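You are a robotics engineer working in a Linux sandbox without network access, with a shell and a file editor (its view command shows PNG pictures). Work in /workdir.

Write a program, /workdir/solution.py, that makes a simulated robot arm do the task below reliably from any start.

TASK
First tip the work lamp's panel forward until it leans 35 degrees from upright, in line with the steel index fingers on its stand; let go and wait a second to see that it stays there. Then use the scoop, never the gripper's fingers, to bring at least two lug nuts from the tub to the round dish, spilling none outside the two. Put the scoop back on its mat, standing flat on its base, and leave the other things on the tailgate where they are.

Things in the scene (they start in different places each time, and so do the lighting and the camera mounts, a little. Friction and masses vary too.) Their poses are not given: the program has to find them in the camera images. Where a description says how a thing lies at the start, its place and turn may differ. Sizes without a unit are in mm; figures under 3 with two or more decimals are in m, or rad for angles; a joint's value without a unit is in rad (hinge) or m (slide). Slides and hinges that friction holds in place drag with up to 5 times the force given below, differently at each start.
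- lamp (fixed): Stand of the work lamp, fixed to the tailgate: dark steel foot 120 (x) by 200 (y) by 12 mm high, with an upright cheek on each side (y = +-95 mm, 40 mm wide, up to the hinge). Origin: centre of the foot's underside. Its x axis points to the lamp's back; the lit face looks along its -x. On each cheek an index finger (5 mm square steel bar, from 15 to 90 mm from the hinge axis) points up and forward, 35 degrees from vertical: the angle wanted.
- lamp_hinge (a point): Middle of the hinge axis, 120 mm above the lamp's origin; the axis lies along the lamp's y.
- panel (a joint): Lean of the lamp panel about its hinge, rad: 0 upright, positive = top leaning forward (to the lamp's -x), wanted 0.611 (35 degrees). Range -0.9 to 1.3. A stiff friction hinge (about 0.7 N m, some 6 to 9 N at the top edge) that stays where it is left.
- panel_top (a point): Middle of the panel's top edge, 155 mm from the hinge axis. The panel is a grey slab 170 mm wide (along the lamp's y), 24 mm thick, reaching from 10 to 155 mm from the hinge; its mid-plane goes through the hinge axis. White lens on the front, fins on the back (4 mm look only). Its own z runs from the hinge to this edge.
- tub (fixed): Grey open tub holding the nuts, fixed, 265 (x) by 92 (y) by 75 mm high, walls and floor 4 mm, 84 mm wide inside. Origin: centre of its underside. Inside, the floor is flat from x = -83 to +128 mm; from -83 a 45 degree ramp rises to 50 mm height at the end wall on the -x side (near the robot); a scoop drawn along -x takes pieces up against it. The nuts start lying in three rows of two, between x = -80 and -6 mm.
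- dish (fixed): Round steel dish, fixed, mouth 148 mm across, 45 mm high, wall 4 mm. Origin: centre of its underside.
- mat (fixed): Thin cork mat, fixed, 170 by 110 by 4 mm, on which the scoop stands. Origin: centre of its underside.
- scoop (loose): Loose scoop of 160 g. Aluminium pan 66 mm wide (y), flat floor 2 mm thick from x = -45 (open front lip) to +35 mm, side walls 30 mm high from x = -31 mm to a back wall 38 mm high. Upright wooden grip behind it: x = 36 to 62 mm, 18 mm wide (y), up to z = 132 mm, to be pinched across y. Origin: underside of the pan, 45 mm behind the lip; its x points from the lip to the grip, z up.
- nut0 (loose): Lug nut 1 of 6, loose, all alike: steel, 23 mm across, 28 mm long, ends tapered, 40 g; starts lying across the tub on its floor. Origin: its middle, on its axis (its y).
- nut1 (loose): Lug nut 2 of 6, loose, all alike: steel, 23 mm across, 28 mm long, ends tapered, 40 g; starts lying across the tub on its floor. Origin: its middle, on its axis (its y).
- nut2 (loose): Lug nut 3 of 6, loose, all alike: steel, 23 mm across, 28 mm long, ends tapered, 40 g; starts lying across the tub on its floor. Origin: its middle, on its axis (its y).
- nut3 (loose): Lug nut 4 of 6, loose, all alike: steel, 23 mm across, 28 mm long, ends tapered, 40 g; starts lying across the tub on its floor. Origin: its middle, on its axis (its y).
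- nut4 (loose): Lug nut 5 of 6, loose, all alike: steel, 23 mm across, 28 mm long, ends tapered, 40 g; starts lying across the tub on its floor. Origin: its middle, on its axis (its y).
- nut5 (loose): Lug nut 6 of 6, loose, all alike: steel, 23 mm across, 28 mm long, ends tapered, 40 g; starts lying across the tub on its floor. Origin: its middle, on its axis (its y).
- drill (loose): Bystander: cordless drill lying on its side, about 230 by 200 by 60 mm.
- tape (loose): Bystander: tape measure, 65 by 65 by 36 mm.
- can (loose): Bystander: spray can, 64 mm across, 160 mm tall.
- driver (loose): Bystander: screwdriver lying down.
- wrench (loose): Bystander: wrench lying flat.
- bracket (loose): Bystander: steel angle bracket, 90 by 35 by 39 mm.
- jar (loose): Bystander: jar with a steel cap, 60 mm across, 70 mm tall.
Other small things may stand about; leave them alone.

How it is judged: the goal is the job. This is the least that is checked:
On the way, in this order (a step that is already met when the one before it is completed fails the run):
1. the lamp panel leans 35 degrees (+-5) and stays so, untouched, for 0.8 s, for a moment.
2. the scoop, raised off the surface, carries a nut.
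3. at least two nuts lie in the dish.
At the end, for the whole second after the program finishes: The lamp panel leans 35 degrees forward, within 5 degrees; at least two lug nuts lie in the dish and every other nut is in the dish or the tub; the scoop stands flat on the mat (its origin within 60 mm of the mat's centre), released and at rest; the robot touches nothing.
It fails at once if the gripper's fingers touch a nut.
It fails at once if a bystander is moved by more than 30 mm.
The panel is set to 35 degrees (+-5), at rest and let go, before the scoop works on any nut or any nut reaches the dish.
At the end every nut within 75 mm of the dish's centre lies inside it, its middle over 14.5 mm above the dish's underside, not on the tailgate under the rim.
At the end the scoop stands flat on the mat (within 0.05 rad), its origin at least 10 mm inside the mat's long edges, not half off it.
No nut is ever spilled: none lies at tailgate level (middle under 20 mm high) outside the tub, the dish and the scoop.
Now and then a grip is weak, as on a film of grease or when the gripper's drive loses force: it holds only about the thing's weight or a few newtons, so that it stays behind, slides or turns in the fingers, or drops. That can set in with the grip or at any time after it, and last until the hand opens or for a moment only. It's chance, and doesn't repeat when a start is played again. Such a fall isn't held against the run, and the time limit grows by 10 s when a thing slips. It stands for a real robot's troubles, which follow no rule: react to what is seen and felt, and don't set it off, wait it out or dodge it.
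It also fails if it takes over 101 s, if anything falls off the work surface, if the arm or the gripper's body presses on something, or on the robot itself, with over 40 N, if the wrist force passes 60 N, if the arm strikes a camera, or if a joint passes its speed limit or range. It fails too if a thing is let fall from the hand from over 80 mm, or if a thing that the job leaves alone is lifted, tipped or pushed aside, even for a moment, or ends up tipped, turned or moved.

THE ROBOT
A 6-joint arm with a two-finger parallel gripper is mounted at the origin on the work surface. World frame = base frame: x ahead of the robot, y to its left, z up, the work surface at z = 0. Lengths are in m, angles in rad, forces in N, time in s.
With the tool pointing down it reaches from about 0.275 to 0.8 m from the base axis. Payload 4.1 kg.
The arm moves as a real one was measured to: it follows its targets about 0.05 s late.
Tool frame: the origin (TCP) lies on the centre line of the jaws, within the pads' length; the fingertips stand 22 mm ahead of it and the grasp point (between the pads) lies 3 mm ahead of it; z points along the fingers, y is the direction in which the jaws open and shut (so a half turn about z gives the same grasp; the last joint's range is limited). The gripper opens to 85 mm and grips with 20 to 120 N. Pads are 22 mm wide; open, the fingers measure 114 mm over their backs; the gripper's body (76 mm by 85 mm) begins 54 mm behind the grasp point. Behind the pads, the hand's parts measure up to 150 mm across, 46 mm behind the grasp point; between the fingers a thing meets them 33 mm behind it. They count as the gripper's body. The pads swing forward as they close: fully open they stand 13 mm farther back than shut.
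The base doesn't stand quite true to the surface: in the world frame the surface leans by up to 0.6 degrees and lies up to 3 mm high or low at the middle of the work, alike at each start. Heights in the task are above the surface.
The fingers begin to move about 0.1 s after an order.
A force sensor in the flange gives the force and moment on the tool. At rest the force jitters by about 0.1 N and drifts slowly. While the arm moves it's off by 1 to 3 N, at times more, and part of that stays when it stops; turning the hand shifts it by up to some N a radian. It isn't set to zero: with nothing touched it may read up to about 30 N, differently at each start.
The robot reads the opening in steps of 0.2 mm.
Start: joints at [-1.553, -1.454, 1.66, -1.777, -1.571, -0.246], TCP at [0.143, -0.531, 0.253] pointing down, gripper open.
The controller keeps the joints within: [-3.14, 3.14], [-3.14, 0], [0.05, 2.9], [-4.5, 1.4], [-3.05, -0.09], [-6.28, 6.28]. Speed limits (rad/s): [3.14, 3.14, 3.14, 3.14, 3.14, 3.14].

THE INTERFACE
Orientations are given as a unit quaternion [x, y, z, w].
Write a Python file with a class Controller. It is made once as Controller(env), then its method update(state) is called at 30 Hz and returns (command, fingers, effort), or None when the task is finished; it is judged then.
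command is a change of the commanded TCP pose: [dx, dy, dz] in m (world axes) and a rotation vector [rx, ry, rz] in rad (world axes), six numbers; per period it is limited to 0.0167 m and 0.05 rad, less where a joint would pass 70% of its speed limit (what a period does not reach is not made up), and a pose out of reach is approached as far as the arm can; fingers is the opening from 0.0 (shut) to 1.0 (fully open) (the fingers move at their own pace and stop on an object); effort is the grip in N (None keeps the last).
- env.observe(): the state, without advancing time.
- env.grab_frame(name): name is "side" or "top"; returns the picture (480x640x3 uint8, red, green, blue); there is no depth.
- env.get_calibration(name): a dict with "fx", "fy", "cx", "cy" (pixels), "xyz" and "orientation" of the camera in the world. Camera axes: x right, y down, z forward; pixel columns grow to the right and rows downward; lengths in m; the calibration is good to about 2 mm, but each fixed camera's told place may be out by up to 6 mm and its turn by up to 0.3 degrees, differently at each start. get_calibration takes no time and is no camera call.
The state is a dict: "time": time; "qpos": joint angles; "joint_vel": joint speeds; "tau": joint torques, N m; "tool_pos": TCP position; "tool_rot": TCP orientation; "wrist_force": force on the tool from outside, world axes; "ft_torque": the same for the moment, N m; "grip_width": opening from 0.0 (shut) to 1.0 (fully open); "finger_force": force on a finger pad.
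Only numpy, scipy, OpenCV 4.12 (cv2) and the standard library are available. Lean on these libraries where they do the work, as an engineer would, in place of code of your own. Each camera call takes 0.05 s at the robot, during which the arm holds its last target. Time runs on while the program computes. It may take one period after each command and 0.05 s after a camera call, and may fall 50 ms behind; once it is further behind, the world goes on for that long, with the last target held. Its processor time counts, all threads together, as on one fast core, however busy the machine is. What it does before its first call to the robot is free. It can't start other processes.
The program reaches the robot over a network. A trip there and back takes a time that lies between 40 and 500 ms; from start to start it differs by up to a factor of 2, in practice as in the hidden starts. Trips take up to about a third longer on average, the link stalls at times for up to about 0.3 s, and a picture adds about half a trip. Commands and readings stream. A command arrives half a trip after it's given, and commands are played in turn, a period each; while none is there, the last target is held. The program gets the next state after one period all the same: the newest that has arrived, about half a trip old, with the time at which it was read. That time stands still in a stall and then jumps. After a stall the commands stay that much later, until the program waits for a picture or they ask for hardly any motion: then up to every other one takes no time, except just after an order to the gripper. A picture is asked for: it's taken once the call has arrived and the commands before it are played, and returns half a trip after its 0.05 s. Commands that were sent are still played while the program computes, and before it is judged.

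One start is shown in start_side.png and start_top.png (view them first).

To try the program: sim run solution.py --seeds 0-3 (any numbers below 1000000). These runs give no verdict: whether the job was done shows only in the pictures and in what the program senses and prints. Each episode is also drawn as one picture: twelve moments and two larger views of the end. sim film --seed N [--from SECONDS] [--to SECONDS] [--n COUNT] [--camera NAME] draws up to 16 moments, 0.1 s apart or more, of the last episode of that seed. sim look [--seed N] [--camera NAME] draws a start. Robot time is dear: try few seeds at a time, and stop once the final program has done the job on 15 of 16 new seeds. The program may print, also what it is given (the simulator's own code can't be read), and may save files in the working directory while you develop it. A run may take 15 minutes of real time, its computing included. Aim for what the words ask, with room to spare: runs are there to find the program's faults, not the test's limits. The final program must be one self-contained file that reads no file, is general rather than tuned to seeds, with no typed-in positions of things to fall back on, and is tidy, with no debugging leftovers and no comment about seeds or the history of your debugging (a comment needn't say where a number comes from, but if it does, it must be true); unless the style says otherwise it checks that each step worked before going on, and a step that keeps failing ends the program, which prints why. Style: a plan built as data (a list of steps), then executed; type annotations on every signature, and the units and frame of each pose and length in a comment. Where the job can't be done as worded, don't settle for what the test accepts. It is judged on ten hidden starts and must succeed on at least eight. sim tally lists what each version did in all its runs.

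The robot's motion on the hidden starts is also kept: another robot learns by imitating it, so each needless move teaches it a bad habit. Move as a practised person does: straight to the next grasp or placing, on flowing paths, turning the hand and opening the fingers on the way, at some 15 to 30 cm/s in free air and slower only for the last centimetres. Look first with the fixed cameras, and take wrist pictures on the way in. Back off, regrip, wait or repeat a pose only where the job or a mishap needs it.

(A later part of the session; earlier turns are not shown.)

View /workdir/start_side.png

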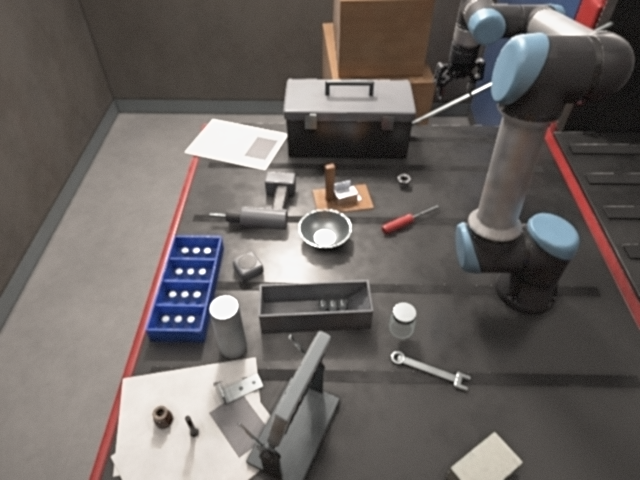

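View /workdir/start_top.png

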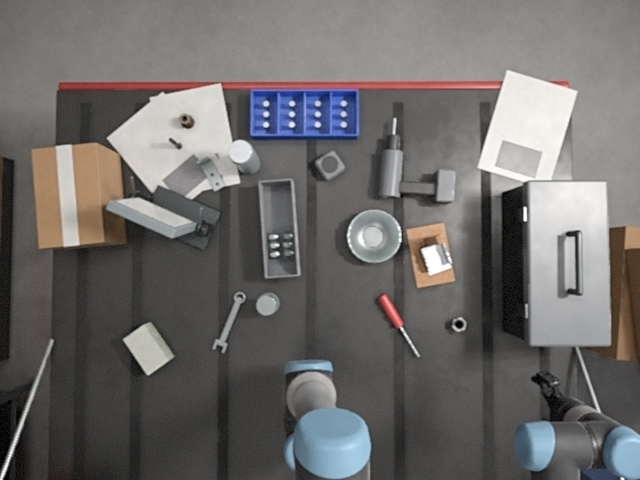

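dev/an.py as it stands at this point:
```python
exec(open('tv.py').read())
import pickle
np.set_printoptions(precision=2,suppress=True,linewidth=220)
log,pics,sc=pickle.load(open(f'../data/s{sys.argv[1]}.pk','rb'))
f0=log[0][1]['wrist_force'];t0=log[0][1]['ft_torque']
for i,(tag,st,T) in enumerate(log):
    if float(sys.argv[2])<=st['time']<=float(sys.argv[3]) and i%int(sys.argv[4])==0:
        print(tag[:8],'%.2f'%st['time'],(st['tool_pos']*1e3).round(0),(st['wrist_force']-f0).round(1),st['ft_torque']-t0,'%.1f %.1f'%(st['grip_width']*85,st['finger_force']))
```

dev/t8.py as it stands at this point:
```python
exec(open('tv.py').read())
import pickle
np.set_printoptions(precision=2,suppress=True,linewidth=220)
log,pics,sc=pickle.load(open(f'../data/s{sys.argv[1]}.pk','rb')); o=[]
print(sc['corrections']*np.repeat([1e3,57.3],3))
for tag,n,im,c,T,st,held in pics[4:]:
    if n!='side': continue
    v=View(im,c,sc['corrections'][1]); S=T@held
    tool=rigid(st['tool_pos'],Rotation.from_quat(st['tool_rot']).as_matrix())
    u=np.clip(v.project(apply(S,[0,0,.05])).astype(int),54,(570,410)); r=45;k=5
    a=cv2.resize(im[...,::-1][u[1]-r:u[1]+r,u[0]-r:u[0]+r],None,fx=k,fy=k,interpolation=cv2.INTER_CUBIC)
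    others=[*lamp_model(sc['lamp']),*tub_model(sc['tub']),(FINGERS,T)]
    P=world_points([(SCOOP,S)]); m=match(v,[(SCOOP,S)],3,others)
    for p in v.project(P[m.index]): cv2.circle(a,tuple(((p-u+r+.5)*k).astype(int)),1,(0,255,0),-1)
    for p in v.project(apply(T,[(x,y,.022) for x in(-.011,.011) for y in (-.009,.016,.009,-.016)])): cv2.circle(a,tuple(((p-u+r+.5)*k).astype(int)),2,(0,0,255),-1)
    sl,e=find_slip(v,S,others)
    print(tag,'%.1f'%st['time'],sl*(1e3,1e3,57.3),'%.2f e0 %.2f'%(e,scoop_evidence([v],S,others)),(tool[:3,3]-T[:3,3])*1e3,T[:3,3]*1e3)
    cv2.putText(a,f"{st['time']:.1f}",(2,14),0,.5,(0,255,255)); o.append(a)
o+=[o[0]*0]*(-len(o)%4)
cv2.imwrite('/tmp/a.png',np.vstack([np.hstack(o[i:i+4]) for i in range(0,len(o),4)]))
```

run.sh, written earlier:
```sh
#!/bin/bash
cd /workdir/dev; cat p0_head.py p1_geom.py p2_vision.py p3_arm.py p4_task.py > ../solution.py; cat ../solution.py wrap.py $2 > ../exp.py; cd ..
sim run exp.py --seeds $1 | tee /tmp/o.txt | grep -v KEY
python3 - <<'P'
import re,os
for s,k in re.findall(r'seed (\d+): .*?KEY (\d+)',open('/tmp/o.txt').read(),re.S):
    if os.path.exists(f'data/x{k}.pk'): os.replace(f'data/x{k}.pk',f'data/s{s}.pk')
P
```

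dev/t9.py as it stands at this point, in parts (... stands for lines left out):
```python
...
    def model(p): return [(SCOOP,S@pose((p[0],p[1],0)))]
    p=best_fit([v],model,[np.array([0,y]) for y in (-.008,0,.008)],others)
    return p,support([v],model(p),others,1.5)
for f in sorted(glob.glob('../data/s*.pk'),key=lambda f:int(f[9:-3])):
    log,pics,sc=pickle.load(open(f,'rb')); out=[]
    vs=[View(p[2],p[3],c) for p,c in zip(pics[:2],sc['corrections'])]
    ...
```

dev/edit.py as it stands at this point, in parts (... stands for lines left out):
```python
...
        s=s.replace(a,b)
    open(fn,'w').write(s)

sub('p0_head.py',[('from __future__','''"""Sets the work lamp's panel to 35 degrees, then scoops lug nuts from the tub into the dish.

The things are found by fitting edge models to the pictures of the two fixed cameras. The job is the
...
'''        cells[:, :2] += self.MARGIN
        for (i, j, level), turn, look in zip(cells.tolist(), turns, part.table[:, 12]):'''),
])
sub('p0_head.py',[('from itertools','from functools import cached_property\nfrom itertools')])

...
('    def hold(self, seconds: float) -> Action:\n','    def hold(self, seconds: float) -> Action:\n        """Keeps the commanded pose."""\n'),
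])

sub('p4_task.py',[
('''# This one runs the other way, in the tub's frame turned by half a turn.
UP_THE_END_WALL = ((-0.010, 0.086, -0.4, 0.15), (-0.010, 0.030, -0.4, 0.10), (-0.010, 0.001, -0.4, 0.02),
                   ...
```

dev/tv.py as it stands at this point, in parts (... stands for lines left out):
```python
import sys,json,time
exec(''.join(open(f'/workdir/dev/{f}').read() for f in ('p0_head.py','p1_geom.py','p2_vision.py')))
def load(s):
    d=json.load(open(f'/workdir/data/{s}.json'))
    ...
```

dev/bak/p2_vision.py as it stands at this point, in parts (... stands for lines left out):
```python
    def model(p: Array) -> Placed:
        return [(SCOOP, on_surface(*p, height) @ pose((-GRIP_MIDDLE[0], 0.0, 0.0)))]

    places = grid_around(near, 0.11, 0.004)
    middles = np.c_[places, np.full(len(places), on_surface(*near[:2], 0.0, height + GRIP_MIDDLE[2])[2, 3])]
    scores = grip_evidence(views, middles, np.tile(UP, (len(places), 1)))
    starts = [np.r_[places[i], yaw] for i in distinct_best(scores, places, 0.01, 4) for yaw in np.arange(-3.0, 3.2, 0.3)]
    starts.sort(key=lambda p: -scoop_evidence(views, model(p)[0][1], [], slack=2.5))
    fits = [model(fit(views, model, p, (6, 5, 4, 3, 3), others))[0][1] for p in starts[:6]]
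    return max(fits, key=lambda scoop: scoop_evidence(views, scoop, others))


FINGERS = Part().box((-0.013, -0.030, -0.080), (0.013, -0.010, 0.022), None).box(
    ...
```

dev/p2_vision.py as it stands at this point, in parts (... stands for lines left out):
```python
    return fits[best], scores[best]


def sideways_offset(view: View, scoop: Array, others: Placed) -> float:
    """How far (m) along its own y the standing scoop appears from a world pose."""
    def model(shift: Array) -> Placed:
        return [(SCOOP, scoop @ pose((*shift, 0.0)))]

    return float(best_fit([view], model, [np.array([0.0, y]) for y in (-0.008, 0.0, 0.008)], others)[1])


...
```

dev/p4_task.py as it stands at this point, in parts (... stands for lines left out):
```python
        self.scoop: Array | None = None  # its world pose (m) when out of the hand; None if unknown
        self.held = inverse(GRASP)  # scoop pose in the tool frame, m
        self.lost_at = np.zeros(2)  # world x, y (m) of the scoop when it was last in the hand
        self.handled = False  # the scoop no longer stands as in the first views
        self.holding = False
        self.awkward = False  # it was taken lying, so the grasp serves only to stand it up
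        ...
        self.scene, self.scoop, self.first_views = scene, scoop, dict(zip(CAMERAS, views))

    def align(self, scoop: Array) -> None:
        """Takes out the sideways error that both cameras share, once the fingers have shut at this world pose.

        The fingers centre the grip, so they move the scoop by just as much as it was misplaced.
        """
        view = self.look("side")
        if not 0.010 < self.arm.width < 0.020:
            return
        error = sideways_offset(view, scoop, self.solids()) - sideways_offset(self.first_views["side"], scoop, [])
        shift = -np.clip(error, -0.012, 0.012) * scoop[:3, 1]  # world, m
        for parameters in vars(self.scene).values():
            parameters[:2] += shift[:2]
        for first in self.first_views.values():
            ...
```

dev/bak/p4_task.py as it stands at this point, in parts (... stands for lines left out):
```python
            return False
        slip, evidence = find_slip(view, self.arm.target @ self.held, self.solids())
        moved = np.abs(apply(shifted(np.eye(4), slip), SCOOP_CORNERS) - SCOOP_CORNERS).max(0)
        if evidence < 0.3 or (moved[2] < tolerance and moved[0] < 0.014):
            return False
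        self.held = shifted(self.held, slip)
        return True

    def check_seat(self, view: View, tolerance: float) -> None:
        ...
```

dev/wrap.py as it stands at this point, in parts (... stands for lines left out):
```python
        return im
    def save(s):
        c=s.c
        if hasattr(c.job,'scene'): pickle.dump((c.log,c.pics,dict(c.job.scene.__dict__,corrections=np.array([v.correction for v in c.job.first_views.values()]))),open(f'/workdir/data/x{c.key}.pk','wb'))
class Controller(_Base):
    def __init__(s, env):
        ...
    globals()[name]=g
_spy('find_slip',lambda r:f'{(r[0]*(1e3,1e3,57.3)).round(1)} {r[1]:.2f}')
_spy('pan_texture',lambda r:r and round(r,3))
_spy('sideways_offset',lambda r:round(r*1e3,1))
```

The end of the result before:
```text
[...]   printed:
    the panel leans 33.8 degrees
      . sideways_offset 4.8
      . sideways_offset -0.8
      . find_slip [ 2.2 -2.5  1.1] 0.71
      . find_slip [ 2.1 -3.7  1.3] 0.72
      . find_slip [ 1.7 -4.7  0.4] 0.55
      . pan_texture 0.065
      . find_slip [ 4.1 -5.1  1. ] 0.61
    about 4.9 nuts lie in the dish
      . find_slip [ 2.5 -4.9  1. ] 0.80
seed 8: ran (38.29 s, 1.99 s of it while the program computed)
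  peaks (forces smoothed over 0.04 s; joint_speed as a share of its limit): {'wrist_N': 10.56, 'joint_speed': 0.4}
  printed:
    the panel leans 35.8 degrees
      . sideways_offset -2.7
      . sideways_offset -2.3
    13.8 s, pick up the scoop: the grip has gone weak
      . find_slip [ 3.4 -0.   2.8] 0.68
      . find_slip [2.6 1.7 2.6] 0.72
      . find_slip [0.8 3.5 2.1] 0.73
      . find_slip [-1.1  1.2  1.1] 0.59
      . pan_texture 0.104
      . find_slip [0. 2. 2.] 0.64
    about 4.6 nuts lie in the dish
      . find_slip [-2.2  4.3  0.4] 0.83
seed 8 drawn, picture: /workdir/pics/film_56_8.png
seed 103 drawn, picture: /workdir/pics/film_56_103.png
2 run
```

```bash
cd /workdir/dev; python3 an.py 8 12.2 17.2 2; echo; python3 an.py 103 12.4 14 2; python3 - <<'E'
import pickle
for s in (8,103):
    log,pics,sc=pickle.load(open(f'../data/s{s}.pk','rb'))
    for p in pics[3:7]: print(s,p[0],p[5]['time'],p[5]['grip_width']*85,p[5]['finger_force'])
E
```

```text
pick_up 12.20 [ 571. -347.  203.] [8.  1.1 0.6] [-0.1   0.11 -0.1 ] 50.1 0.0
pick_up 12.27 [ 572. -363.  198.] [8.7 0.3 0.8] [-0.16  0.11 -0.1 ] 50.1 0.0
pick_up 12.33 [ 573. -376.  191.] [8.4 1.4 1.3] [-0.19  0.11 -0.11] 50.1 0.0
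pick_up 12.39 [ 574. -385.  183.] [ 9.6 -0.5  0.7] [-0.19  0.08 -0.09] 50.1 0.0
pick_up 12.47 [ 575. -391.  172.] [9.6 0.3 1.3] [-0.14  0.11 -0.1 ] 50.1 0.0
pick_up 12.53 [ 575. -393.  161.] [ 8.8  0.9 -0.6] [-0.08  0.11 -0.1 ] 50.1 0.0
pick_up 12.60 [ 575. -394.  151.] [ 8.3  0.5 -0.6] [-0.03  0.11 -0.1 ] 50.1 0.0
pick_up 12.67 [ 575. -394.  142.] [ 8.4  0.9 -0.3] [-0.03  0.11 -0.1 ] 50.1 0.0
pick_up 12.73 [ 575. -394.  135.] [ 9.2  1.1 -0.3] [-0.02  0.11 -0.1 ] 50.1 0.0
pick_up 12.79 [ 575. -394.  131.] [8.9 0.8 0.3] [-0.03  0.1  -0.09] 50.1 0.0
pick_up 12.87 [ 575. -394.  126.] [ 9.1  0.5 -0.4] [-0.02  0.11 -0.1 ] 50.1 0.0
pick_up 12.93 [ 575. -394.  123.] [ 9.2  1.5 -0.5] [-0.03  0.11 -0.1 ] 50.1 0.0
pick_up 13.00 [ 575. -394.  121.] [ 9.1  0.9 -0.6] [-0.02  0.11 -0.1 ] 50.1 0.0
pick_up 13.07 [ 575. -394.  120.] [ 8.6  1.2 -0. ] [-0.03  0.11 -0.1 ] 50.1 0.0
pick_up 13.12 [ 575. -394.  120.] [ 8.9  0.9 -0.2] [-0.02  0.1  -0.1 ] 50.1 0.0
pick_up 13.21 [ 575. -394.  120.] [ 8.2  1.1 -0.1] [-0.03  0.11 -0.11] 50.1 0.0
pick_up 13.27 [ 575. -394.  120.] [ 8.8  1.2 -0.4] [-0.02  0.1  -0.1 ] 46.6 0.0
let_go 13.76 [ 575. -394.  120.] [ 8.5  0.9 -0.7] [-0.05  0.15 -0.1 ] 17.8 18.4
let_go 13.81 [ 575. -394.  120.] [ 8.7  1.2 -0.2] [-0.05  0.19 -0.1 ] 17.8 5.2
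let_go 13.89 [ 575. -394.  120.] [ 8.6  1.2 -0.3] [-0.03  0.16 -0.1 ] 17.8 4.1
let_go 13.93 [ 575. -394.  120.] [ 8.7  1.4 -0.1] [-0.01  0.15 -0.1 ] 17.8 4.1
let_go 14.02 [ 575. -394.  120.] [ 8.6  1.2 -0.3] [-0.01  0.14 -0.1 ] 17.8 4.1
let_go 14.07 [ 575. -394.  120.] [ 8.4  1.2 -0.4] [-0.02  0.12 -0.1 ] 17.8 4.1
let_go 14.16 [ 575. -394.  120.] [ 8.3  1.  -0.5] [-0.    0.12 -0.11] 17.8 4.1
let_go 14.22 [ 575. -394.  120.] [ 8.9  1.4 -0.2] [-0.    0.11 -0.1 ] 17.8 4.1
let_go 14.28 [ 575. -394.  120.] [ 9.   1.3 -0.3] [ 0.    0.12 -0.1 ] 17.8 4.1
let_go 14.35 [ 575. -394.  120.] [ 8.3  1.4 -0.4] [ 0.   0.1 -0.1] 17.8 4.1
let_go 14.41 [ 575. -394.  120.] [ 8.6  1.4 -0.6] [-0.01  0.11 -0.1 ] 17.8 4.1
let_go 14.48 [ 575. -394.  120.] [ 8.9  1.1 -0.2] [-0.03  0.11 -0.1 ] 21.3 0.0
find_sco 14.53 [ 575. -394.  120.] [8.8 1.1 0.2] [-0.02  0.11 -0.1 ] 28.7 0.0
find_sco 14.61 [ 575. -394.  120.] [ 8.7  1.3 -0.1] [-0.02  0.11 -0.1 ] 39.7 0.0
find_sco 14.68 [ 575. -394.  120.] [8.5 1.2 0. ] [-0.02  0.11 -0.1 ] 49.6 0.0
find_sco 14.74 [ 575. -394.  120.] [8.7 1.  0. ] [-0.03  0.1  -0.11] 50.1 0.0
find_sco 14.75 [ 575. -394.  120.] [ 8.7  1.2 -0.2] [-0.03  0.1  -0.1 ] 50.1 0.0
pick_up 15.19 [ 575. -394.  120.] [ 8.7  1.3 -0.2] [-0.03  0.11 -0.11] 50.1 0.0
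pick_up 15.27 [ 575. -394.  120.] [ 8.6  1.4 -0.3] [-0.02  0.1  -0.1 ] 50.1 0.0
pick_up 15.32 [ 575. -394.  120.] [ 9.   1.1 -0.3] [-0.03  0.11 -0.11] 50.1 0.0
pick_up 15.39 [ 575. -394.  120.] [ 8.5  1.1 -0.3] [-0.03  0.11 -0.1 ] 50.1 0.0
pick_up 15.47 [ 575. -394.  120.] [8.9 1.2 0. ] [-0.02  0.1  -0.09] 50.1 0.0
pick_up 15.53 [ 575. -394.  120.] [8.5 1.2 0.3] [-0.03  0.11 -0.12] 50.1 0.0
pick_up 15.59 [ 575. -394.  120.] [ 8.3  1.4 -0.3] [-0.03  0.11 -0.11] 50.1 0.0
pick_up 15.66 [ 576. -394.  120.] [ 8.6  1.2 -0.1] [-0.03  0.11 -0.1 ] 50.1 0.0
pick_up 15.72 [ 576. -394.  120.] [ 8.9  1.2 -0.2] [-0.02  0.1  -0.1 ] 50.1 0.0
pick_up 15.79 [ 576. -394.  120.] [8.7 0.9 0. ] [-0.02  0.11 -0.11] 50.1 0.0
pick_up 15.86 [ 576. -394.  120.] [ 9.   1.  -0.2] [-0.02  0.1  -0.1 ] 50.1 0.0
pick_up 15.93 [ 576. -394.  120.] [8.6 1.2 0.1] [-0.02  0.11 -0.1 ] 50.1 0.0
pick_up 15.99 [ 576. -394.  120.] [ 8.8  1.2 -0. ] [-0.03  0.11 -0.1 ] 50.1 0.0
pick_up 16.06 [ 576. -394.  120.] [8.7 1.2 0.1] [-0.02  0.1  -0.1 ] 47.6 0.0
pick_up 16.12 [ 576. -394.  120.] [9.  1.3 0.1] [-0.03  0.1  -0.1 ] 38.2 0.0
pick_up 16.19 [ 576. -394.  120.] [ 8.9  1.  -0.6] [-0.03  0.12 -0.11] 28.0 0.0
pick_up 16.26 [ 576. -394.  120.] [ 9.4  2.7 -0.3] [ 0.21  0.01 -0.1 ] 18.1 0.0
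pick_up 16.32 [ 576. -394.  120.] [9.1 1.2 0.9] [-0.01  0.04 -0.11] 17.1 77.9
pick_up 16.38 [ 576. -394.  120.] [9.1 1.3 0.8] [-0.    0.04 -0.1 ] 17.1 77.9
pick_up 16.46 [ 576. -394.  120.] [9.  1.6 0.6] [-0.01  0.03 -0.1 ] 17.1 77.9
pick_up 16.52 [ 576. -394.  120.] [ 9.   1.3 -0.9] [-0.14 -0.   -0.08] 17.1 77.9
pick_up 16.59 [ 576. -394.  120.] [ 8.8  1.2 -2. ] [-0.03  0.08 -0.11] 17.1 77.9
pick_up 16.66 [ 576. -394.  122.] [ 8.6  0.9 -3.3] [-0.03  0.08 -0.11] 17.1 77.9
pick_up 16.73 [ 576. -394.  127.] [ 8.8  1.6 -2.5] [-0.03  0.08 -0.1 ] 17.1 77.9
pick_up 16.79 [ 576. -394.  133.] [ 8.3  1.2 -1.3] [-0.03  0.09 -0.09] 17.1 77.9
pick_up 16.85 [ 576. -394.  138.] [ 8.7  1.1 -1.7] [-0.03  0.09 -0.1 ] 17.1 77.9
go_to_tu 16.92 [ 576. -394.  142.] [ 8.4  1.2 -1. ] [-0.02  0.09 -0.09] 17.1 77.9

pick_up 12.44 [ 512. -319.  130.] [-0.   3.2  0.2] [ 0.03 -0.22  0.01] 50.1 0.0
pick_up 12.50 [ 512. -319.  126.] [-1.3  3.4 -0.5] [ 0.04 -0.21 -0.  ] 50.1 0.0
pick_up 12.57 [ 512. -320.  123.] [-1.3  2.6 -0.4] [ 0.03 -0.21 -0.  ] 50.1 0.0
pick_up 12.64 [ 512. -320.  120.] [-1.1  2.3 -0.3] [ 0.03 -0.21 -0.  ] 50.1 0.0
pick_up 12.71 [ 512. -320.  119.] [-1.2  2.7 -0.1] [ 0.03 -0.2  -0.01] 50.1 0.0
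pick_up 12.77 [ 512. -320.  119.] [-1.1  2.6 -0.4] [ 0.03 -0.21  0.01] 50.1 0.0
pick_up 12.84 [ 512. -320.  119.] [-1.   2.6 -0.1] [ 0.04 -0.21  0.  ] 50.1 0.0
pick_up 12.90 [ 512. -320.  119.] [-1.   2.7 -0.1] [ 0.04 -0.21 -0.  ] 50.1 0.0
pick_up 12.97 [ 512. -320.  119.] [-0.9  2.6 -0.6] [ 0.03 -0.21  0.01] 45.4 0.0
pick_up 13.04 [ 512. -320.  119.] [-0.8  1.5  0.7] [-0.31 -0.23  0.02] 34.4 0.5
pick_up 13.48 [ 512. -320.  119.] [-1.5  2.9  2.5] [ 0.   -0.05 -0.01] 17.3 76.6
pick_up 13.54 [ 512. -320.  119.] [-1.3  2.7  2.5] [-0.   -0.05 -0.01] 17.3 76.6
pick_up 13.59 [ 512. -320.  119.] [-1.6  2.6  2.4] [-0.   -0.05 -0.01] 17.3 76.6
pick_up 13.68 [ 512. -320.  119.] [-1.   2.4 -0.4] [-0.12 -0.15 -0.01] 17.3 76.6
pick_up 13.75 [ 512. -320.  120.] [-0.6  2.5 -2.4] [ 0.02 -0.25  0.01] 17.3 76.7
pick_up 13.81 [ 512. -319.  121.] [-1.   2.3 -3.4] [ 0.02 -0.23  0.01] 17.3 76.7
pick_up 13.87 [ 512. -319.  124.] [-1.   2.6 -3.6] [ 0.03 -0.22  0.  ] 17.3 76.7
pick_up 13.95 [ 512. -319.  132.] [-1.7  2.8 -3.1] [ 0.05 -0.22  0.  ] 17.3 76.7
8 check_panel 8.9333 0.0 0.0
8 align 13.6167 17.100526932084307 77.84507989883423
8 find_scoop 15.0833 50.06241217798594 0.0
8 check_grip 17.175 17.100526932084307 77.91550755500793
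103 check_panel 9.2167 0.0 0.0
103 align 13.3583 17.3483606557377 76.55607221648097
103 check_grip 14.3167 17.3483606557377 76.66366210905835
103 check_over_tub 16.7917 17.3483606557377 76.83826871216297
```

```bash
cd /workdir; awk 'length>120' solution.py; md5sum solution.py; sim run solution.py --seeds 104-107
```

```text
dfbced97d7471cbf41877bb0eb26ac00  solution.py
seed 104: ran (58.73 s, 1.84 s of it while the program computed)
  peaks (forces smoothed over 0.04 s; joint_speed as a share of its limit): {'wrist_N': 12.73, 'joint_speed': 0.34}
  printed:
    the panel leans 32.8 degrees
    17.5 s, go to the tub: the scoop has moved in the fingers
    26.5 s, scoop up nuts: the scoop has moved in the fingers
    34.9 s, scoop up nuts: the scoop has moved in the fingers
    43.4 s, scoop up nuts: the scoop has moved in the fingers
    51.9 s, scoop up nuts: the scoop has moved in the fingers
    giving up: 'scoop up nuts' keeps failing (the scoop has moved in the fingers)
seed 105: ran (34.28 s, 1.74 s of it while the program computed)
  peaks (forces smoothed over 0.04 s; joint_speed as a share of its limit): {'wrist_N': 7.45, 'joint_speed': 0.38}
  printed:
    the panel leans 35.4 degrees
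    about 4.3 nuts lie in the dish
seed 106: ran (36.27 s, 2.28 s of it while the program computed)
  peaks (forces smoothed over 0.04 s; joint_speed as a share of its limit): {'wrist_N': 7.84, 'joint_speed': 0.54}
  printed:
    the panel leans 35.3 degrees
    about 4.2 nuts lie in the dish
seed 107: ran (35.58 s, 1.72 s of it while the program computed)
  peaks (forces smoothed over 0.04 s; joint_speed as a share of its limit): {'wrist_N': 9.07, 'joint_speed': 0.32}
  printed:
    the panel leans 35.1 degrees
    about 4.8 nuts lie in the dish
seed 104 drawn, picture: /workdir/pics/film_60_104.png
seed 105 drawn, picture: /workdir/pics/film_60_105.png
seed 106 drawn, picture: /workdir/pics/film_60_106.png
seed 107 drawn, picture: /workdir/pics/film_60_107.png
4 run
```

```bash
cd /workdir; dev/run.sh 104; cd dev; python3 t8.py 104; python3 an.py 104 12.6 15 2
```

View /tmp/a.png

```text
seed 104: ran (46.81 s, 2.37 s of it while the program computed)
  peaks (forces smoothed over 0.04 s; joint_speed as a share of its limit): {'wrist_N': 12.73, 'joint_speed': 0.39}
  printed:
    the panel leans 32.8 degrees
      . sideways_offset 1.8
      . sideways_offset 5.4
      . find_slip [-0.4 -5.6  2.9] 0.77
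      . find_slip [ 0.9 -8.6  3.2] 0.72
    17.5 s, go to the tub: the scoop has moved in the fingers
      . find_slip [ 8.3 -9.8  1.8] 0.70
      . find_slip [  3.2 -13.8   2.9] 0.63
    26.6 s, scoop up nuts: the scoop has moved in the fingers
      . find_slip [26.5  3.5  4.6] 0.64
      . find_slip [-0.3 -9.8  0.7] 0.40
      . pan_texture 0.099
      . find_slip [ 5.3  9.  10.4] 0.68
    about 2.7 nuts lie in the dish
      . find_slip [1.1 0.3 1. ] 0.86
seed 104 drawn, picture: /workdir/pics/film_61_104.png
1 run
[[-3.8  -0.62 -2.67  0.02 -0.02 -0.01]
 [-1.22  1.98 -2.57 -0.17 -0.03  0.03]]
align 14.3 [ 0.94 -7.92  3.5 ] 0.73 e0 0.55 [ 0.06 -0.09  0.21] [ 606.45 -376.74  119.61]
check_grip 15.2 [-0.41 -5.55  2.9 ] 0.77 e0 0.62 [-0.08  0.05 -0.17] [ 606.45 -376.74  144.61]
check_over_tub 17.5 [ 0.85 -8.64  3.2 ] 0.72 e0 0.51 [-0.1   0.07 -0.19] [609.74 -38.83 203.09]
find_scoop 21.1 [  4.66 -12.14   0.08] 0.70 e0 0.32 [-0.01  0.    0.01] [609.91 -39.45 126.61]
check_load 26.6 [  3.21 -13.82   2.92] 0.63 e0 0.46 [-0.02  0.02 -0.16] [541.64 -42.92 209.07]
find_scoop 30.6 [ -9.19   4.6  -15.35] 0.64 e0 0.35 [-0.01 -0.05 -0.01] [566.94 -42.27 130.1 ]
check_load 35.4 [-0.34 -9.8   0.65] 0.40 e0 0.33 [-0.03  0.02 -0.18] [541.64 -42.92 209.07]
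check_dish 40.3 [ 5.27  9.01 10.36] 0.68 e0 0.22 [-0.05  0.05 -0.2 ] [ 579.84 -208.31  210.3 ]
to_mat 42.3 [1.12 0.33 1.03] 0.86 e0 0.84 [-0.09  0.05 -0.22] [ 598.35 -366.49  159.71]
check_finish 45.2 [ 14.59 -48.72   3.29] 0.64 e0 0.29 [-0.01 -0.02  0.06] [ 585.64 -365.36  179.28]
pick_up 12.64 [ 612. -300.  212.] [-1.2  1.5 -0.1] [-0.11  0.   -0.01] 50.1 0.0
pick_up 12.72 [ 610. -322.  207.] [-0.8  2.2 -0.7] [-0.15  0.01 -0.01] 50.1 0.0
pick_up 12.78 [ 609. -339.  201.] [-1.6  1.9  0.2] [-0.19  0.02 -0.01] 50.1 0.0
pick_up 12.85 [ 608. -354.  195.] [-1.3  1.1  0.8] [-0.24  0.01 -0.01] 50.1 0.0
pick_up 12.91 [ 607. -364.  187.] [-1.   0.8  0.2] [-0.28  0.02 -0.01] 50.1 0.0
pick_up 12.97 [ 607. -371.  178.] [0.2 0.2 0.4] [-0.25  0.02 -0.  ] 50.1 0.0
pick_up 13.03 [ 606. -374.  168.] [-0.7  0.7  0.7] [-0.2   0.01 -0.01] 50.1 0.0
pick_up 13.10 [ 606. -376.  158.] [-0.5  1.2  0.3] [-0.15  0.02 -0.01] 50.1 0.0
pick_up 13.18 [ 606. -377.  146.] [-0.7  1.4 -0.1] [-0.11  0.   -0.01] 50.1 0.0
pick_up 13.25 [ 606. -377.  138.] [-0.9  2.6 -0.3] [-0.1   0.   -0.02] 50.1 0.0
pick_up 13.30 [ 606. -377.  133.] [-0.4  2.  -0.6] [-0.1  -0.   -0.02] 50.1 0.0
pick_up 13.38 [ 606. -377.  128.] [-1.   1.7 -0.6] [-0.1  -0.   -0.01] 50.1 0.0
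pick_up 13.43 [ 606. -377.  125.] [-0.7  2.3 -0. ] [-0.11  0.01 -0.01] 50.1 0.0
pick_up 13.52 [ 606. -377.  122.] [-0.8  1.9 -0.7] [-0.11  0.01 -0.01] 50.1 0.0
pick_up 13.57 [ 606. -377.  120.] [-0.8  2.2 -0.1] [-0.11  0.   -0.01] 50.1 0.0
pick_up 13.64 [ 606. -377.  120.] [-0.5  2.   0. ] [-0.11  0.   -0.01] 50.1 0.0
pick_up 13.72 [ 606. -377.  120.] [-1.   2.   0.5] [-0.11 -0.   -0.02] 50.1 0.0
pick_up 13.77 [ 606. -377.  120.] [-0.7  2.1 -0.2] [-0.1  -0.   -0.01] 50.1 0.0
pick_up 13.84 [ 606. -377.  120.] [-0.6  1.9 -0.1] [-0.1  -0.   -0.01] 50.1 0.0
pick_up 13.91 [ 606. -377.  120.] [0.1 2.7 0.3] [ 0.02 -0.11 -0.01] 41.6 0.2
pick_up 13.97 [ 606. -377.  120.] [0.2 2.9 0.3] [ 0.02 -0.13 -0.01] 33.0 0.2
pick_up 14.33 [ 607. -377.  120.] [-0.2  1.9  1.6] [-0.27 -0.04 -0.01] 17.1 78.0
pick_up 14.41 [ 607. -377.  120.] [-0.3  1.8  1.2] [-0.26 -0.04  0.  ] 17.1 78.0
pick_up 14.47 [ 607. -377.  120.] [-0.1  1.6  1.4] [-0.28 -0.05  0.  ] 17.1 78.0
pick_up 14.53 [ 606. -377.  120.] [-0.5  1.7 -1.1] [-0.21 -0.01 -0.  ] 17.1 78.0
pick_up 14.60 [ 606. -377.  120.] [-0.4  2.  -2. ] [-0.11 -0.02 -0.01] 17.1 77.8
pick_up 14.68 [ 606. -377.  123.] [-1.7  2.3 -2.1] [-0.07  0.02 -0.01] 17.1 77.8
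pick_up 14.74 [ 606. -377.  128.] [-0.3  2.1 -3.2] [-0.1  -0.02 -0.  ] 17.1 77.8
pick_up 14.80 [ 606. -377.  133.] [-0.5  2.2 -1.7] [-0.11 -0.03 -0.01] 17.1 77.8
pick_up 14.86 [ 606. -377.  139.] [-0.6  2.  -0.8] [-0.11 -0.02 -0.01] 17.1 77.8
go_to_tu 14.94 [ 606. -377.  143.] [-0.4  2.2 -1.8] [-0.11 -0.04 -0.01] 17.1 77.8
```

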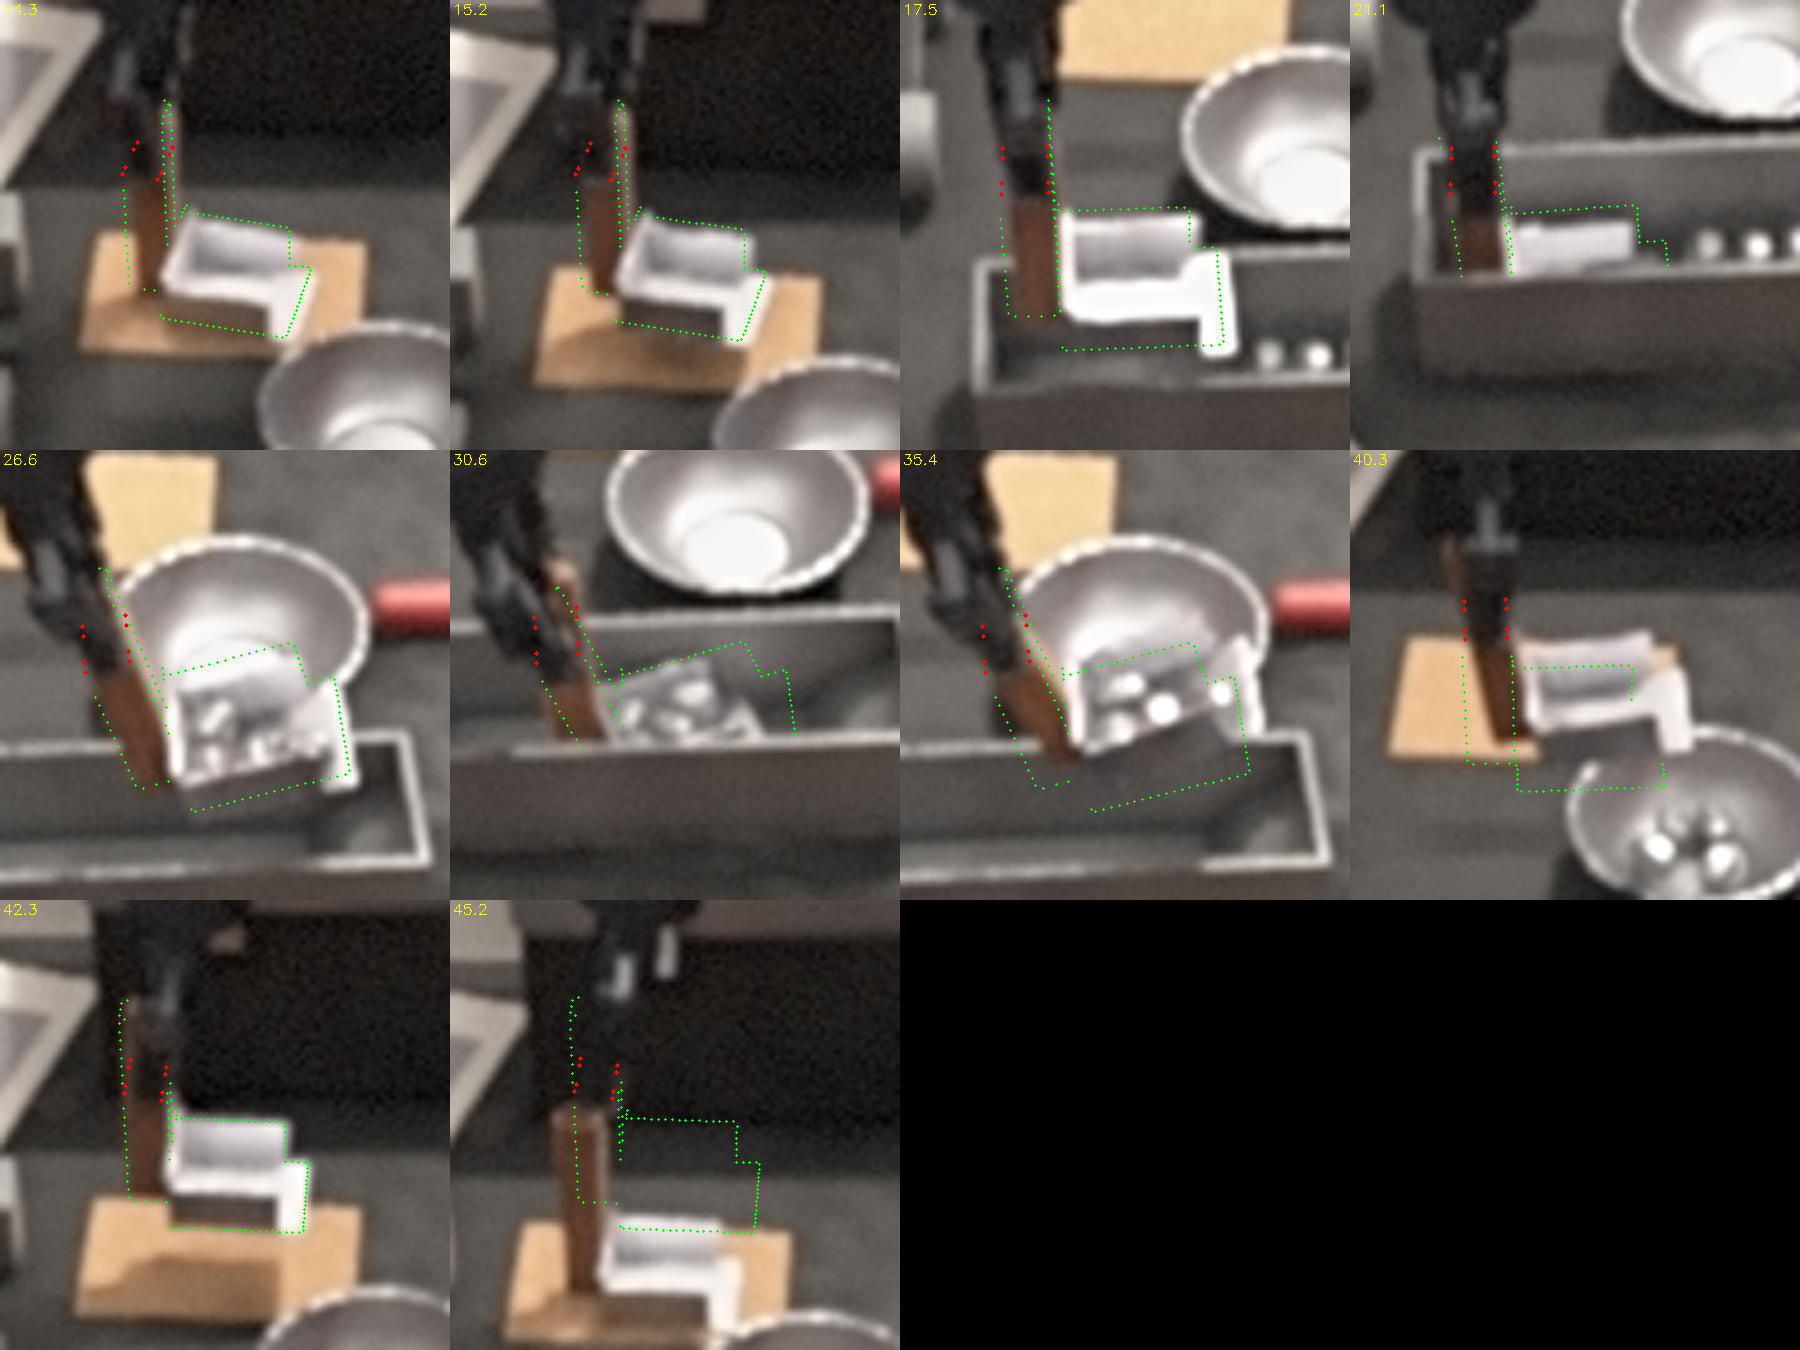

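```bash
cd /workdir/dev; cat > t10.py <<'E'
exec(open('tv.py').read())
import pickle,glob
np.set_printoptions(precision=1,suppress=True,linewidth=220)
o=[]
for f in sorted(glob.glob('../data/s*.pk'),key=lambda f:int(f[9:-3])):
    log,pics,sc=pickle.load(open(f,'rb'))
    vs=[View(p[2],p[3],np.zeros(6)) for p in pics[:2]]
    scene,S0=find_scene(vs)
    L=[(st['grip_width']*85,st['finger_force'],st['ft_torque'][0]) for tag,st,T in log if tag in('pick_up','grasp')]
    i0=next((i for i in range(1,len(L)) if L[i-1][0]>49.9 and L[i][0]<49.9 and L[i-3][0]==L[i-1][0] and i>30),None)
    c='' if i0 is None else ' '.join(f'{w:.0f}:{(t-L[i0-1][2]):+.2f}' for w,ff,t in L[i0:i0+7])
    print(f[8:-3],'res top %.1f side %.1f'%tuple(1e3*sideways_offset(v,S0,[]) for v in vs),c)
    if f[9:-3] in sys.argv[1:]:
        for v,p in zip(vs,pics):
            u=v.project(apply(S0,[0,0,.04])).astype(int); r=45;k=6
            a=cv2.resize(p[2][...,::-1][u[1]-r:u[1]+r,u[0]-r:u[0]+r],None,fx=k,fy=k,interpolation=cv2.INTER_CUBIC)
            for pl in ([(SCOOP,S0)],mat_model(scene.mat)):
              for q in v.project(world_points(pl)[match(v,pl,3,[]).index]): cv2.circle(a,tuple(((q-u+r+.5)*k).astype(int)),1,(0,255,0),-1)
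            o.append(a)
cv2.imwrite('/tmp/a.png',np.vstack([np.hstack(o[i:i+2]) for i in range(0,len(o),2)]))
E
python3 t10.py 103 104
```

View /tmp/a.png

```text
s0 res top 0.2 side -5.8 49:-0.00 43:-0.01 38:-0.00 33:-0.01 28:+0.00 23:-0.00 18:+0.29
s1 res top -0.9 side 0.9 50:-0.01 45:-0.01 42:-0.01 36:-0.01 33:-0.01 29:-0.01 21:-0.27
s3 res top 0.7 side -1.7 50:+0.00 42:+0.00 39:-0.00 34:+0.00 28:-0.00 23:+0.00 18:+0.11
s4 res top -1.1 side 0.7 49:-0.01 45:-0.00 40:-0.00 34:-0.01 28:-0.01 24:-0.01 19:-0.20
s5 res top 3.6 side 0.0 49:+0.00 44:-0.01 39:-0.00 36:+0.02 29:+0.10 24:+0.23 19:+0.19
s6 res top 0.0 side 0.1 47:-0.01 42:-0.01 38:-0.01 32:-0.00 27:-0.01 22:-0.01 17:-0.30
s7 res top -0.4 side 0.6 49:+0.01 44:-0.00 17:-0.00 17:+0.01 17:-0.00 17:+0.01 17:+0.00
s8 res top 0.6 side -2.3 47:+0.00 17:-0.06 50:-0.01 50:-0.01 50:+0.00 50:+0.00 50:-0.00
s9 res top -0.1 side 0.6 47:-0.01 42:-0.01 36:-0.00 30:-0.01 27:-0.05 21:-0.26 17:-0.10
s10 res top -0.3 side 1.1 47:-0.01 42:-0.01 37:-0.01 32:-0.01 27:-0.01 24:+0.00 19:-0.23
s11 res top 0.3 side -1.5 48:+0.00 44:-0.01 40:+0.00 33:-0.00 29:-0.00 24:+0.00 19:+0.18
s12 res top 0.7 side 1.6 49:-0.01 44:-0.01 39:-0.00 34:+0.00 30:-0.01 24:-0.01 19:-0.15
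s13 res top 0.7 side -3.0 48:-0.02 44:-0.01 39:-0.02 33:-0.01 28:-0.01 24:-0.00 18:+0.20
s14 res top 0.7 side -0.6 48:+0.00 43:+0.00 38:+0.00 33:+0.01 29:+0.01 23:-0.15 17:+0.05
s15 res top 0.0 side -0.0 47:+0.00 42:+0.00 37:+0.01 32:+0.01 27:+0.01 22:-0.24 17:-0.07
s16 res top -0.0 side -0.2 48:-0.01 43:-0.01 38:-0.00 34:-0.00 28:+0.29 24:+0.17 21:+0.20
s17 res top 0.4 side -1.0 48:+0.00 40:-0.00 36:-0.00 30:-0.00 26:+0.01 22:+0.00 17:+0.23
s103 res top -0.3 side -0.8 50:-0.01 45:-0.01 40:-0.16 34:-0.34 17:-0.04 17:-0.04 17:-0.04
s104 res top 7.2 side 5.4 48:-0.01 42:+0.12 37:+0.03 33:+0.12 27:+0.04 17:-0.16 17:-0.17
```

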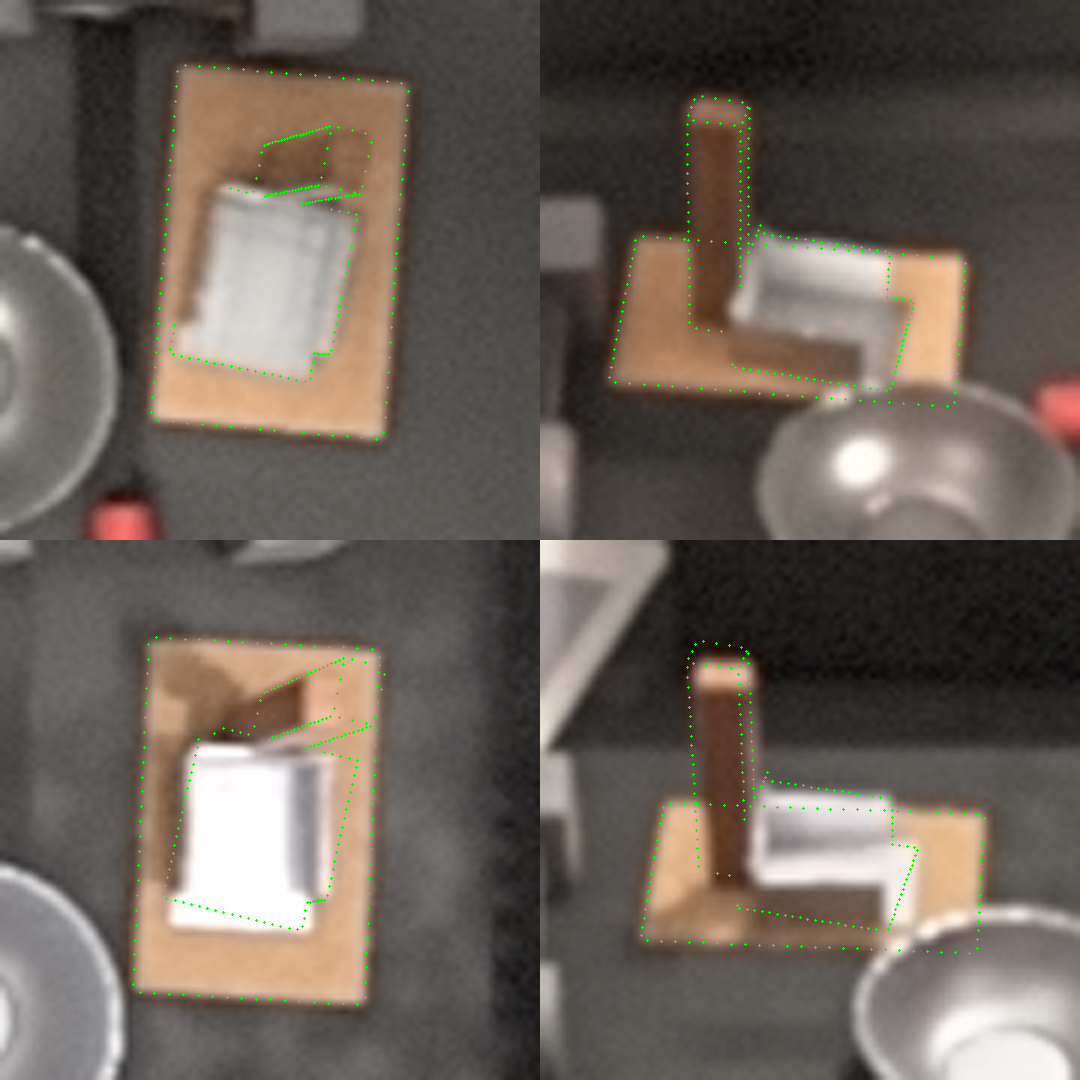

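```bash
cd /workdir/dev; cat > t11.py <<'E'
exec(open('tv.py').read())
import pickle,glob
res={}
sets=[(str(s),load(s)[1]) for s in range(24)]+[(f[8:-3],[View(p[2],p[3],np.zeros(6)) for p in pickle.load(open(f,'rb'))[1][:2]]) for f in sorted(glob.glob('../data/s1??.pk'))]
for n,vs in sets:
    scene,S0=find_scene(vs); t=time.process_time(); find_standing_scoop(vs,scene.mat,MAT_THICK,[]); t=time.process_time()-t
    g=apply(S0,GRIP_MIDDLE)*1e3
    print(n,'%.1f %.1f %.1f e %.2f t %.2f'%(g[0],g[1],np.degrees(yaw_of(S0)),scoop_evidence(vs,S0,[]),t))
E
python3 t11.py > /tmp/old.txt
cat > edit3.py <<'E'
exec(open('edit.py').read().split("sub('p0_head.py'")[0])
sub('p2_vision.py',[
('''    starts.sort(key=lambda p: -scoop_evidence(views, model(p)[0][1], [], slack=2.5))
    fits = [model(fit(views, model, p, (6, 5, 4, 3, 3), others))[0][1] for p in starts[:6]]
    return max(fits, key=lambda scoop: scoop_evidence(views, scoop, others))
''','''    starts.sort(key=lambda p: -evidence(p, 2.5))
    best = max((fit(views, model, p, (6, 5, 4, 3, 3), others) for p in starts[:6]), key=evidence)
    nearby = best + np.array([*product((-0.005, 0.005), (-0.009, 0.0, 0.009), (-0.15, 0.0, 0.15))])
    starts = sorted(nearby, key=lambda p: -evidence(p, 2.5))[:3]  # the fit may have caught on a wrong edge
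    best = max([best, *(fit(views, model, p, (4, 3, 3), others) for p in starts)], key=evidence)
    return model(best)[0][1]
'''),
('''    places = grid_around(near, 0.11, 0.004)
''','''    def evidence(p: Array, slack: float = 1.5) -> float:
        return scoop_evidence(views, model(p)[0][1], others, slack)

    places = grid_around(near, 0.11, 0.004)
'''),
('''def sideways_offset(view: View, scoop: Array, others: Placed) -> float:
    """How far (m) along its own y the standing scoop appears from a world pose."""''',
'''def find_offset(view: View, scoop: Array, others: Placed) -> Array:
    """How far (m) along its own x and y the standing scoop appears from a world pose."""'''),
('''    return float(best_fit([view], model, [np.array([0.0, y]) for y in (-0.008, 0.0, 0.008)], others)[1])''',
'''    return best_fit([view], model, [np.array([0.0, y]) for y in (-0.01, -0.005, 0.0, 0.005, 0.01)], others)'''),
])
sub('p4_task.py',[
('''        """Takes out the sideways error that both cameras share, once the fingers have shut at this world pose.

        The fingers centre the grip, so they move the scoop by just as much as it was misplaced.
        """''','''        """Takes out the sideways error that both cameras share, once the fingers have shut at this world pose.

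        The fingers centre the grip, so a scoop that still appears to one side shows that error.
        """'''),
('''        error = sideways_offset(view, scoop, self.solids()) - sideways_offset(self.first_views["side"], scoop, [])
        shift = -np.clip(error, -0.012, 0.012) * scoop[:3, 1]  # world, m
''','''        lengthwise, sideways = np.clip(find_offset(view, scoop, self.solids()), -0.01, 0.01)
        self.held = self.held @ pose((lengthwise, 0.0, 0.0))
        shift = -sideways * scoop[:3, 1]  # world, m
'''),
('''        if evidence < 0.3 or (moved[2] < tolerance and moved[0] < 0.014):
            return False
        self.held = shifted(self.held, slip)
''','''        if evidence < 0.3 or (moved[2] < tolerance + self.leeway and moved[0] < 0.014 + self.leeway):
            return False
        self.held = shifted(self.held, slip)
        self.leeway += 0.004
'''),
('''        self.handled = False''','''        self.leeway = 0.0  # grows with each slip seen, in case it is the picture that is off, m
        self.handled = False'''),
])
E
python3 edit3.py; sed -i "s/_spy('sideways_offset',lambda r:round(r\*1e3,1))/_spy('find_offset',lambda r:(r*1e3).round(1))/" wrap.py; python3 t11.py > /tmp/new.txt; paste /tmp/old.txt /tmp/new.txt
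cat > t12.py <<'E'
exec(open('tv.py').read())
import pickle,glob
np.set_printoptions(precision=1,suppress=True,linewidth=220)
for f in sorted(glob.glob('../data/s*.pk'),key=lambda f:int(f[9:-3])):
    log,pics,sc=pickle.load(open(f,'rb')); out=[]; cor=sc['corrections'][1]; first=True
    for tag,n,im,c,T,st,held in pics[4:8]:
        if n!='side' or tag=='find_scoop': break
        v=View(im,c,cor); others=[*lamp_model(sc['lamp']),*tub_model(sc['tub']),(FINGERS,T)]
        if first:
            d=find_offset(v,T@held,others); first=False; cor=cor+np.r_[(-d[1]*(T@held)[:3,1])@v.told[:3,:3],0,0,0]; v.correct(cor); out.append(str(d*1e3))
        sl,e=find_slip(v,T@held@pose((d[0],0,0)),others)
        mv=np.abs(apply(shifted(np.eye(4),sl),SCOOP_CORNERS)-SCOOP_CORNERS).max(0)
        out.append(f'{tag[-6:]} x{mv[0]*1e3:.1f} z{mv[2]*1e3:.1f} p{sl[2]*57:.1f} {e:.2f}')
    print(f[8:-3],' | '.join(out))
E
python3 t12.py
```

```text
0 599.8 -370.5 10.1 e 0.74 t 0.54	0 600.1 -369.9 10.5 e 0.74 t 0.69
1 495.4 -307.8 -2.7 e 0.74 t 0.54	1 495.4 -307.8 -2.7 e 0.74 t 0.63
2 553.9 -426.4 -9.2 e 0.71 t 0.57	2 553.9 -426.4 -9.2 e 0.71 t 0.63
3 478.5 -337.8 -9.4 e 0.66 t 0.55	3 475.4 -339.3 -16.7 e 0.68 t 0.58
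4 585.7 -282.0 15.7 e 0.71 t 0.62	4 585.7 -282.0 15.7 e 0.71 t 0.62
5 597.3 -389.0 -7.6 e 0.67 t 0.53	5 596.0 -381.3 -1.4 e 0.72 t 0.68
6 554.7 -250.2 161.0 e 0.63 t 0.54	6 554.7 -250.2 161.0 e 0.63 t 0.67
7 594.1 -328.2 -3.7 e 0.68 t 0.50	7 594.1 -328.2 -3.7 e 0.68 t 0.67
8 575.3 -394.5 4.3 e 0.70 t 0.48	8 573.7 -395.8 2.7 e 0.70 t 0.63
9 554.6 -334.8 -2.3 e 0.69 t 0.56	9 554.6 -334.8 -2.3 e 0.69 t 0.65
10 572.4 -411.5 -13.5 e 0.79 t 0.54	10 572.4 -411.5 -13.5 e 0.79 t 0.65
11 454.8 -418.4 13.4 e 0.64 t 0.51	11 455.2 -418.6 13.0 e 0.64 t 0.70
12 502.4 -347.0 11.1 e 0.77 t 0.55	12 501.9 -347.5 9.1 e 0.79 t 0.67
13 614.5 -263.9 -4.4 e 0.73 t 0.54	13 614.5 -263.9 -4.4 e 0.73 t 0.62
14 528.4 -369.1 -4.3 e 0.74 t 0.55	14 528.4 -369.1 -4.3 e 0.74 t 0.65
15 520.7 -366.3 -5.6 e 0.74 t 0.52	15 520.7 -366.3 -5.6 e 0.74 t 0.70
16 436.4 -336.2 8.1 e 0.71 t 0.46	16 436.2 -336.2 8.2 e 0.71 t 0.67
17 569.2 -323.9 -5.8 e 0.74 t 0.54	17 569.2 -323.9 -5.8 e 0.74 t 0.66
18 483.4 -334.5 -2.4 e 0.73 t 0.52	18 481.5 -335.1 -3.4 e 0.74 t 0.62
19 616.0 -342.9 -12.2 e 0.76 t 0.47	19 616.3 -342.9 -12.1 e 0.76 t 0.61
20 349.0 -432.4 -164.7 e 0.67 t 0.53	20 349.0 -432.4 -164.7 e 0.67 t 0.62
21 508.7 -398.4 6.8 e 0.69 t 0.52	21 509.4 -403.5 2.4 e 0.71 t 0.66
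22 554.1 -438.6 -4.1 e 0.72 t 0.52	22 554.1 -438.6 -4.1 e 0.72 t 0.60
23 592.0 -375.2 -1.3 e 0.71 t 0.52	23 592.0 -375.2 -1.3 e 0.71 t 0.69
s103 512.3 -319.9 -12.3 e 0.75 t 0.52	s103 512.0 -321.2 -13.3 e 0.75 t 0.65
s104 606.6 -377.1 -13.1 e 0.57 t 0.52	s104 602.8 -365.5 -3.3 e 0.72 t 0.70
s0 
s1 [-1.1  4.1] | er_tub x1.0 z0.9 p-0.6 0.71
s3 [-2.3 -2.7] | k_grip x1.7 z1.5 p1.2 0.75 | er_tub x3.7 z5.0 p1.5 0.64
s4 [-1.1  2.4] | k_seat x0.5 z0.6 p-0.2 0.72 | k_seat x4.2 z3.4 p1.6 0.65 | k_seat x3.6 z5.8 p0.9 0.67
s5 [-1.5  0.7] | k_seat x1.3 z1.7 p-0.8 0.80 | k_seat x1.1 z2.8 p0.6 0.68 | k_seat x2.6 z2.3 p0.8 0.63
s6 [0.8 0.9] | k_seat x1.0 z1.2 p0.8 0.68 | k_seat x1.5 z1.3 p0.7 0.73 | k_seat x0.7 z1.6 p-0.4 0.63
s7 [-1.4 -0.3] | k_grip x0.2 z0.2 p-0.1 0.72 | er_tub x1.2 z0.4 p0.4 0.72 | k_load x0.9 z3.4 p0.4 0.55 | k_dish x2.7 z1.8 p0.8 0.66
s8 [-1.2 -2.3] | align x4.8 z3.2 p2.7 0.67
s9 [-1.3  0.4] | k_grip x2.2 z2.2 p-1.8 0.78 | er_tub x0.5 z2.0 p-0.1 0.76 | k_load x1.9 z3.0 p-0.5 0.70 | k_dish x3.0 z8.4 p-2.1 0.66
s10 [0.6 2.4] | er_tub x1.8 z1.1 p-1.0 0.63 | k_load x1.2 z0.8 p-0.6 0.63
s11 [-0.5 -0.8] | er_tub x1.8 z1.0 p1.0 0.70
s12 
s13 [-1.   1.8] | er_tub x1.0 z0.8 p0.8 0.74 | k_load x1.9 z2.0 p1.5 0.66 | k_dish x4.9 z2.7 p-2.6 0.72 | to_mat x63.2 z27.1 p-25.3 0.18
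s14 [-2.1  1.5] | er_tub x0.7 z0.6 p0.6 0.75
s15 
s16 
s17 [-0.5  0.7] | k_grip x2.2 z1.9 p-1.3 0.67 | er_tub x1.6 z1.1 p-0.8 0.73 | k_load x36.5 z25.4 p-15.8 0.75
s103 [ 1.5 -0.6] | align x0.5 z0.4 p0.3 0.75 | k_grip x1.6 z3.6 p1.4 0.71 | er_tub x1.8 z4.5 p1.2 0.72 | k_load x0.7 z5.4 p0.4 0.55
s104 [-6.1  5.4] | align x0.4 z0.0 p0.0 0.76 | k_grip x2.0 z2.1 p-0.9 0.79 | er_tub x5.5 z3.8 p2.9 0.70
```

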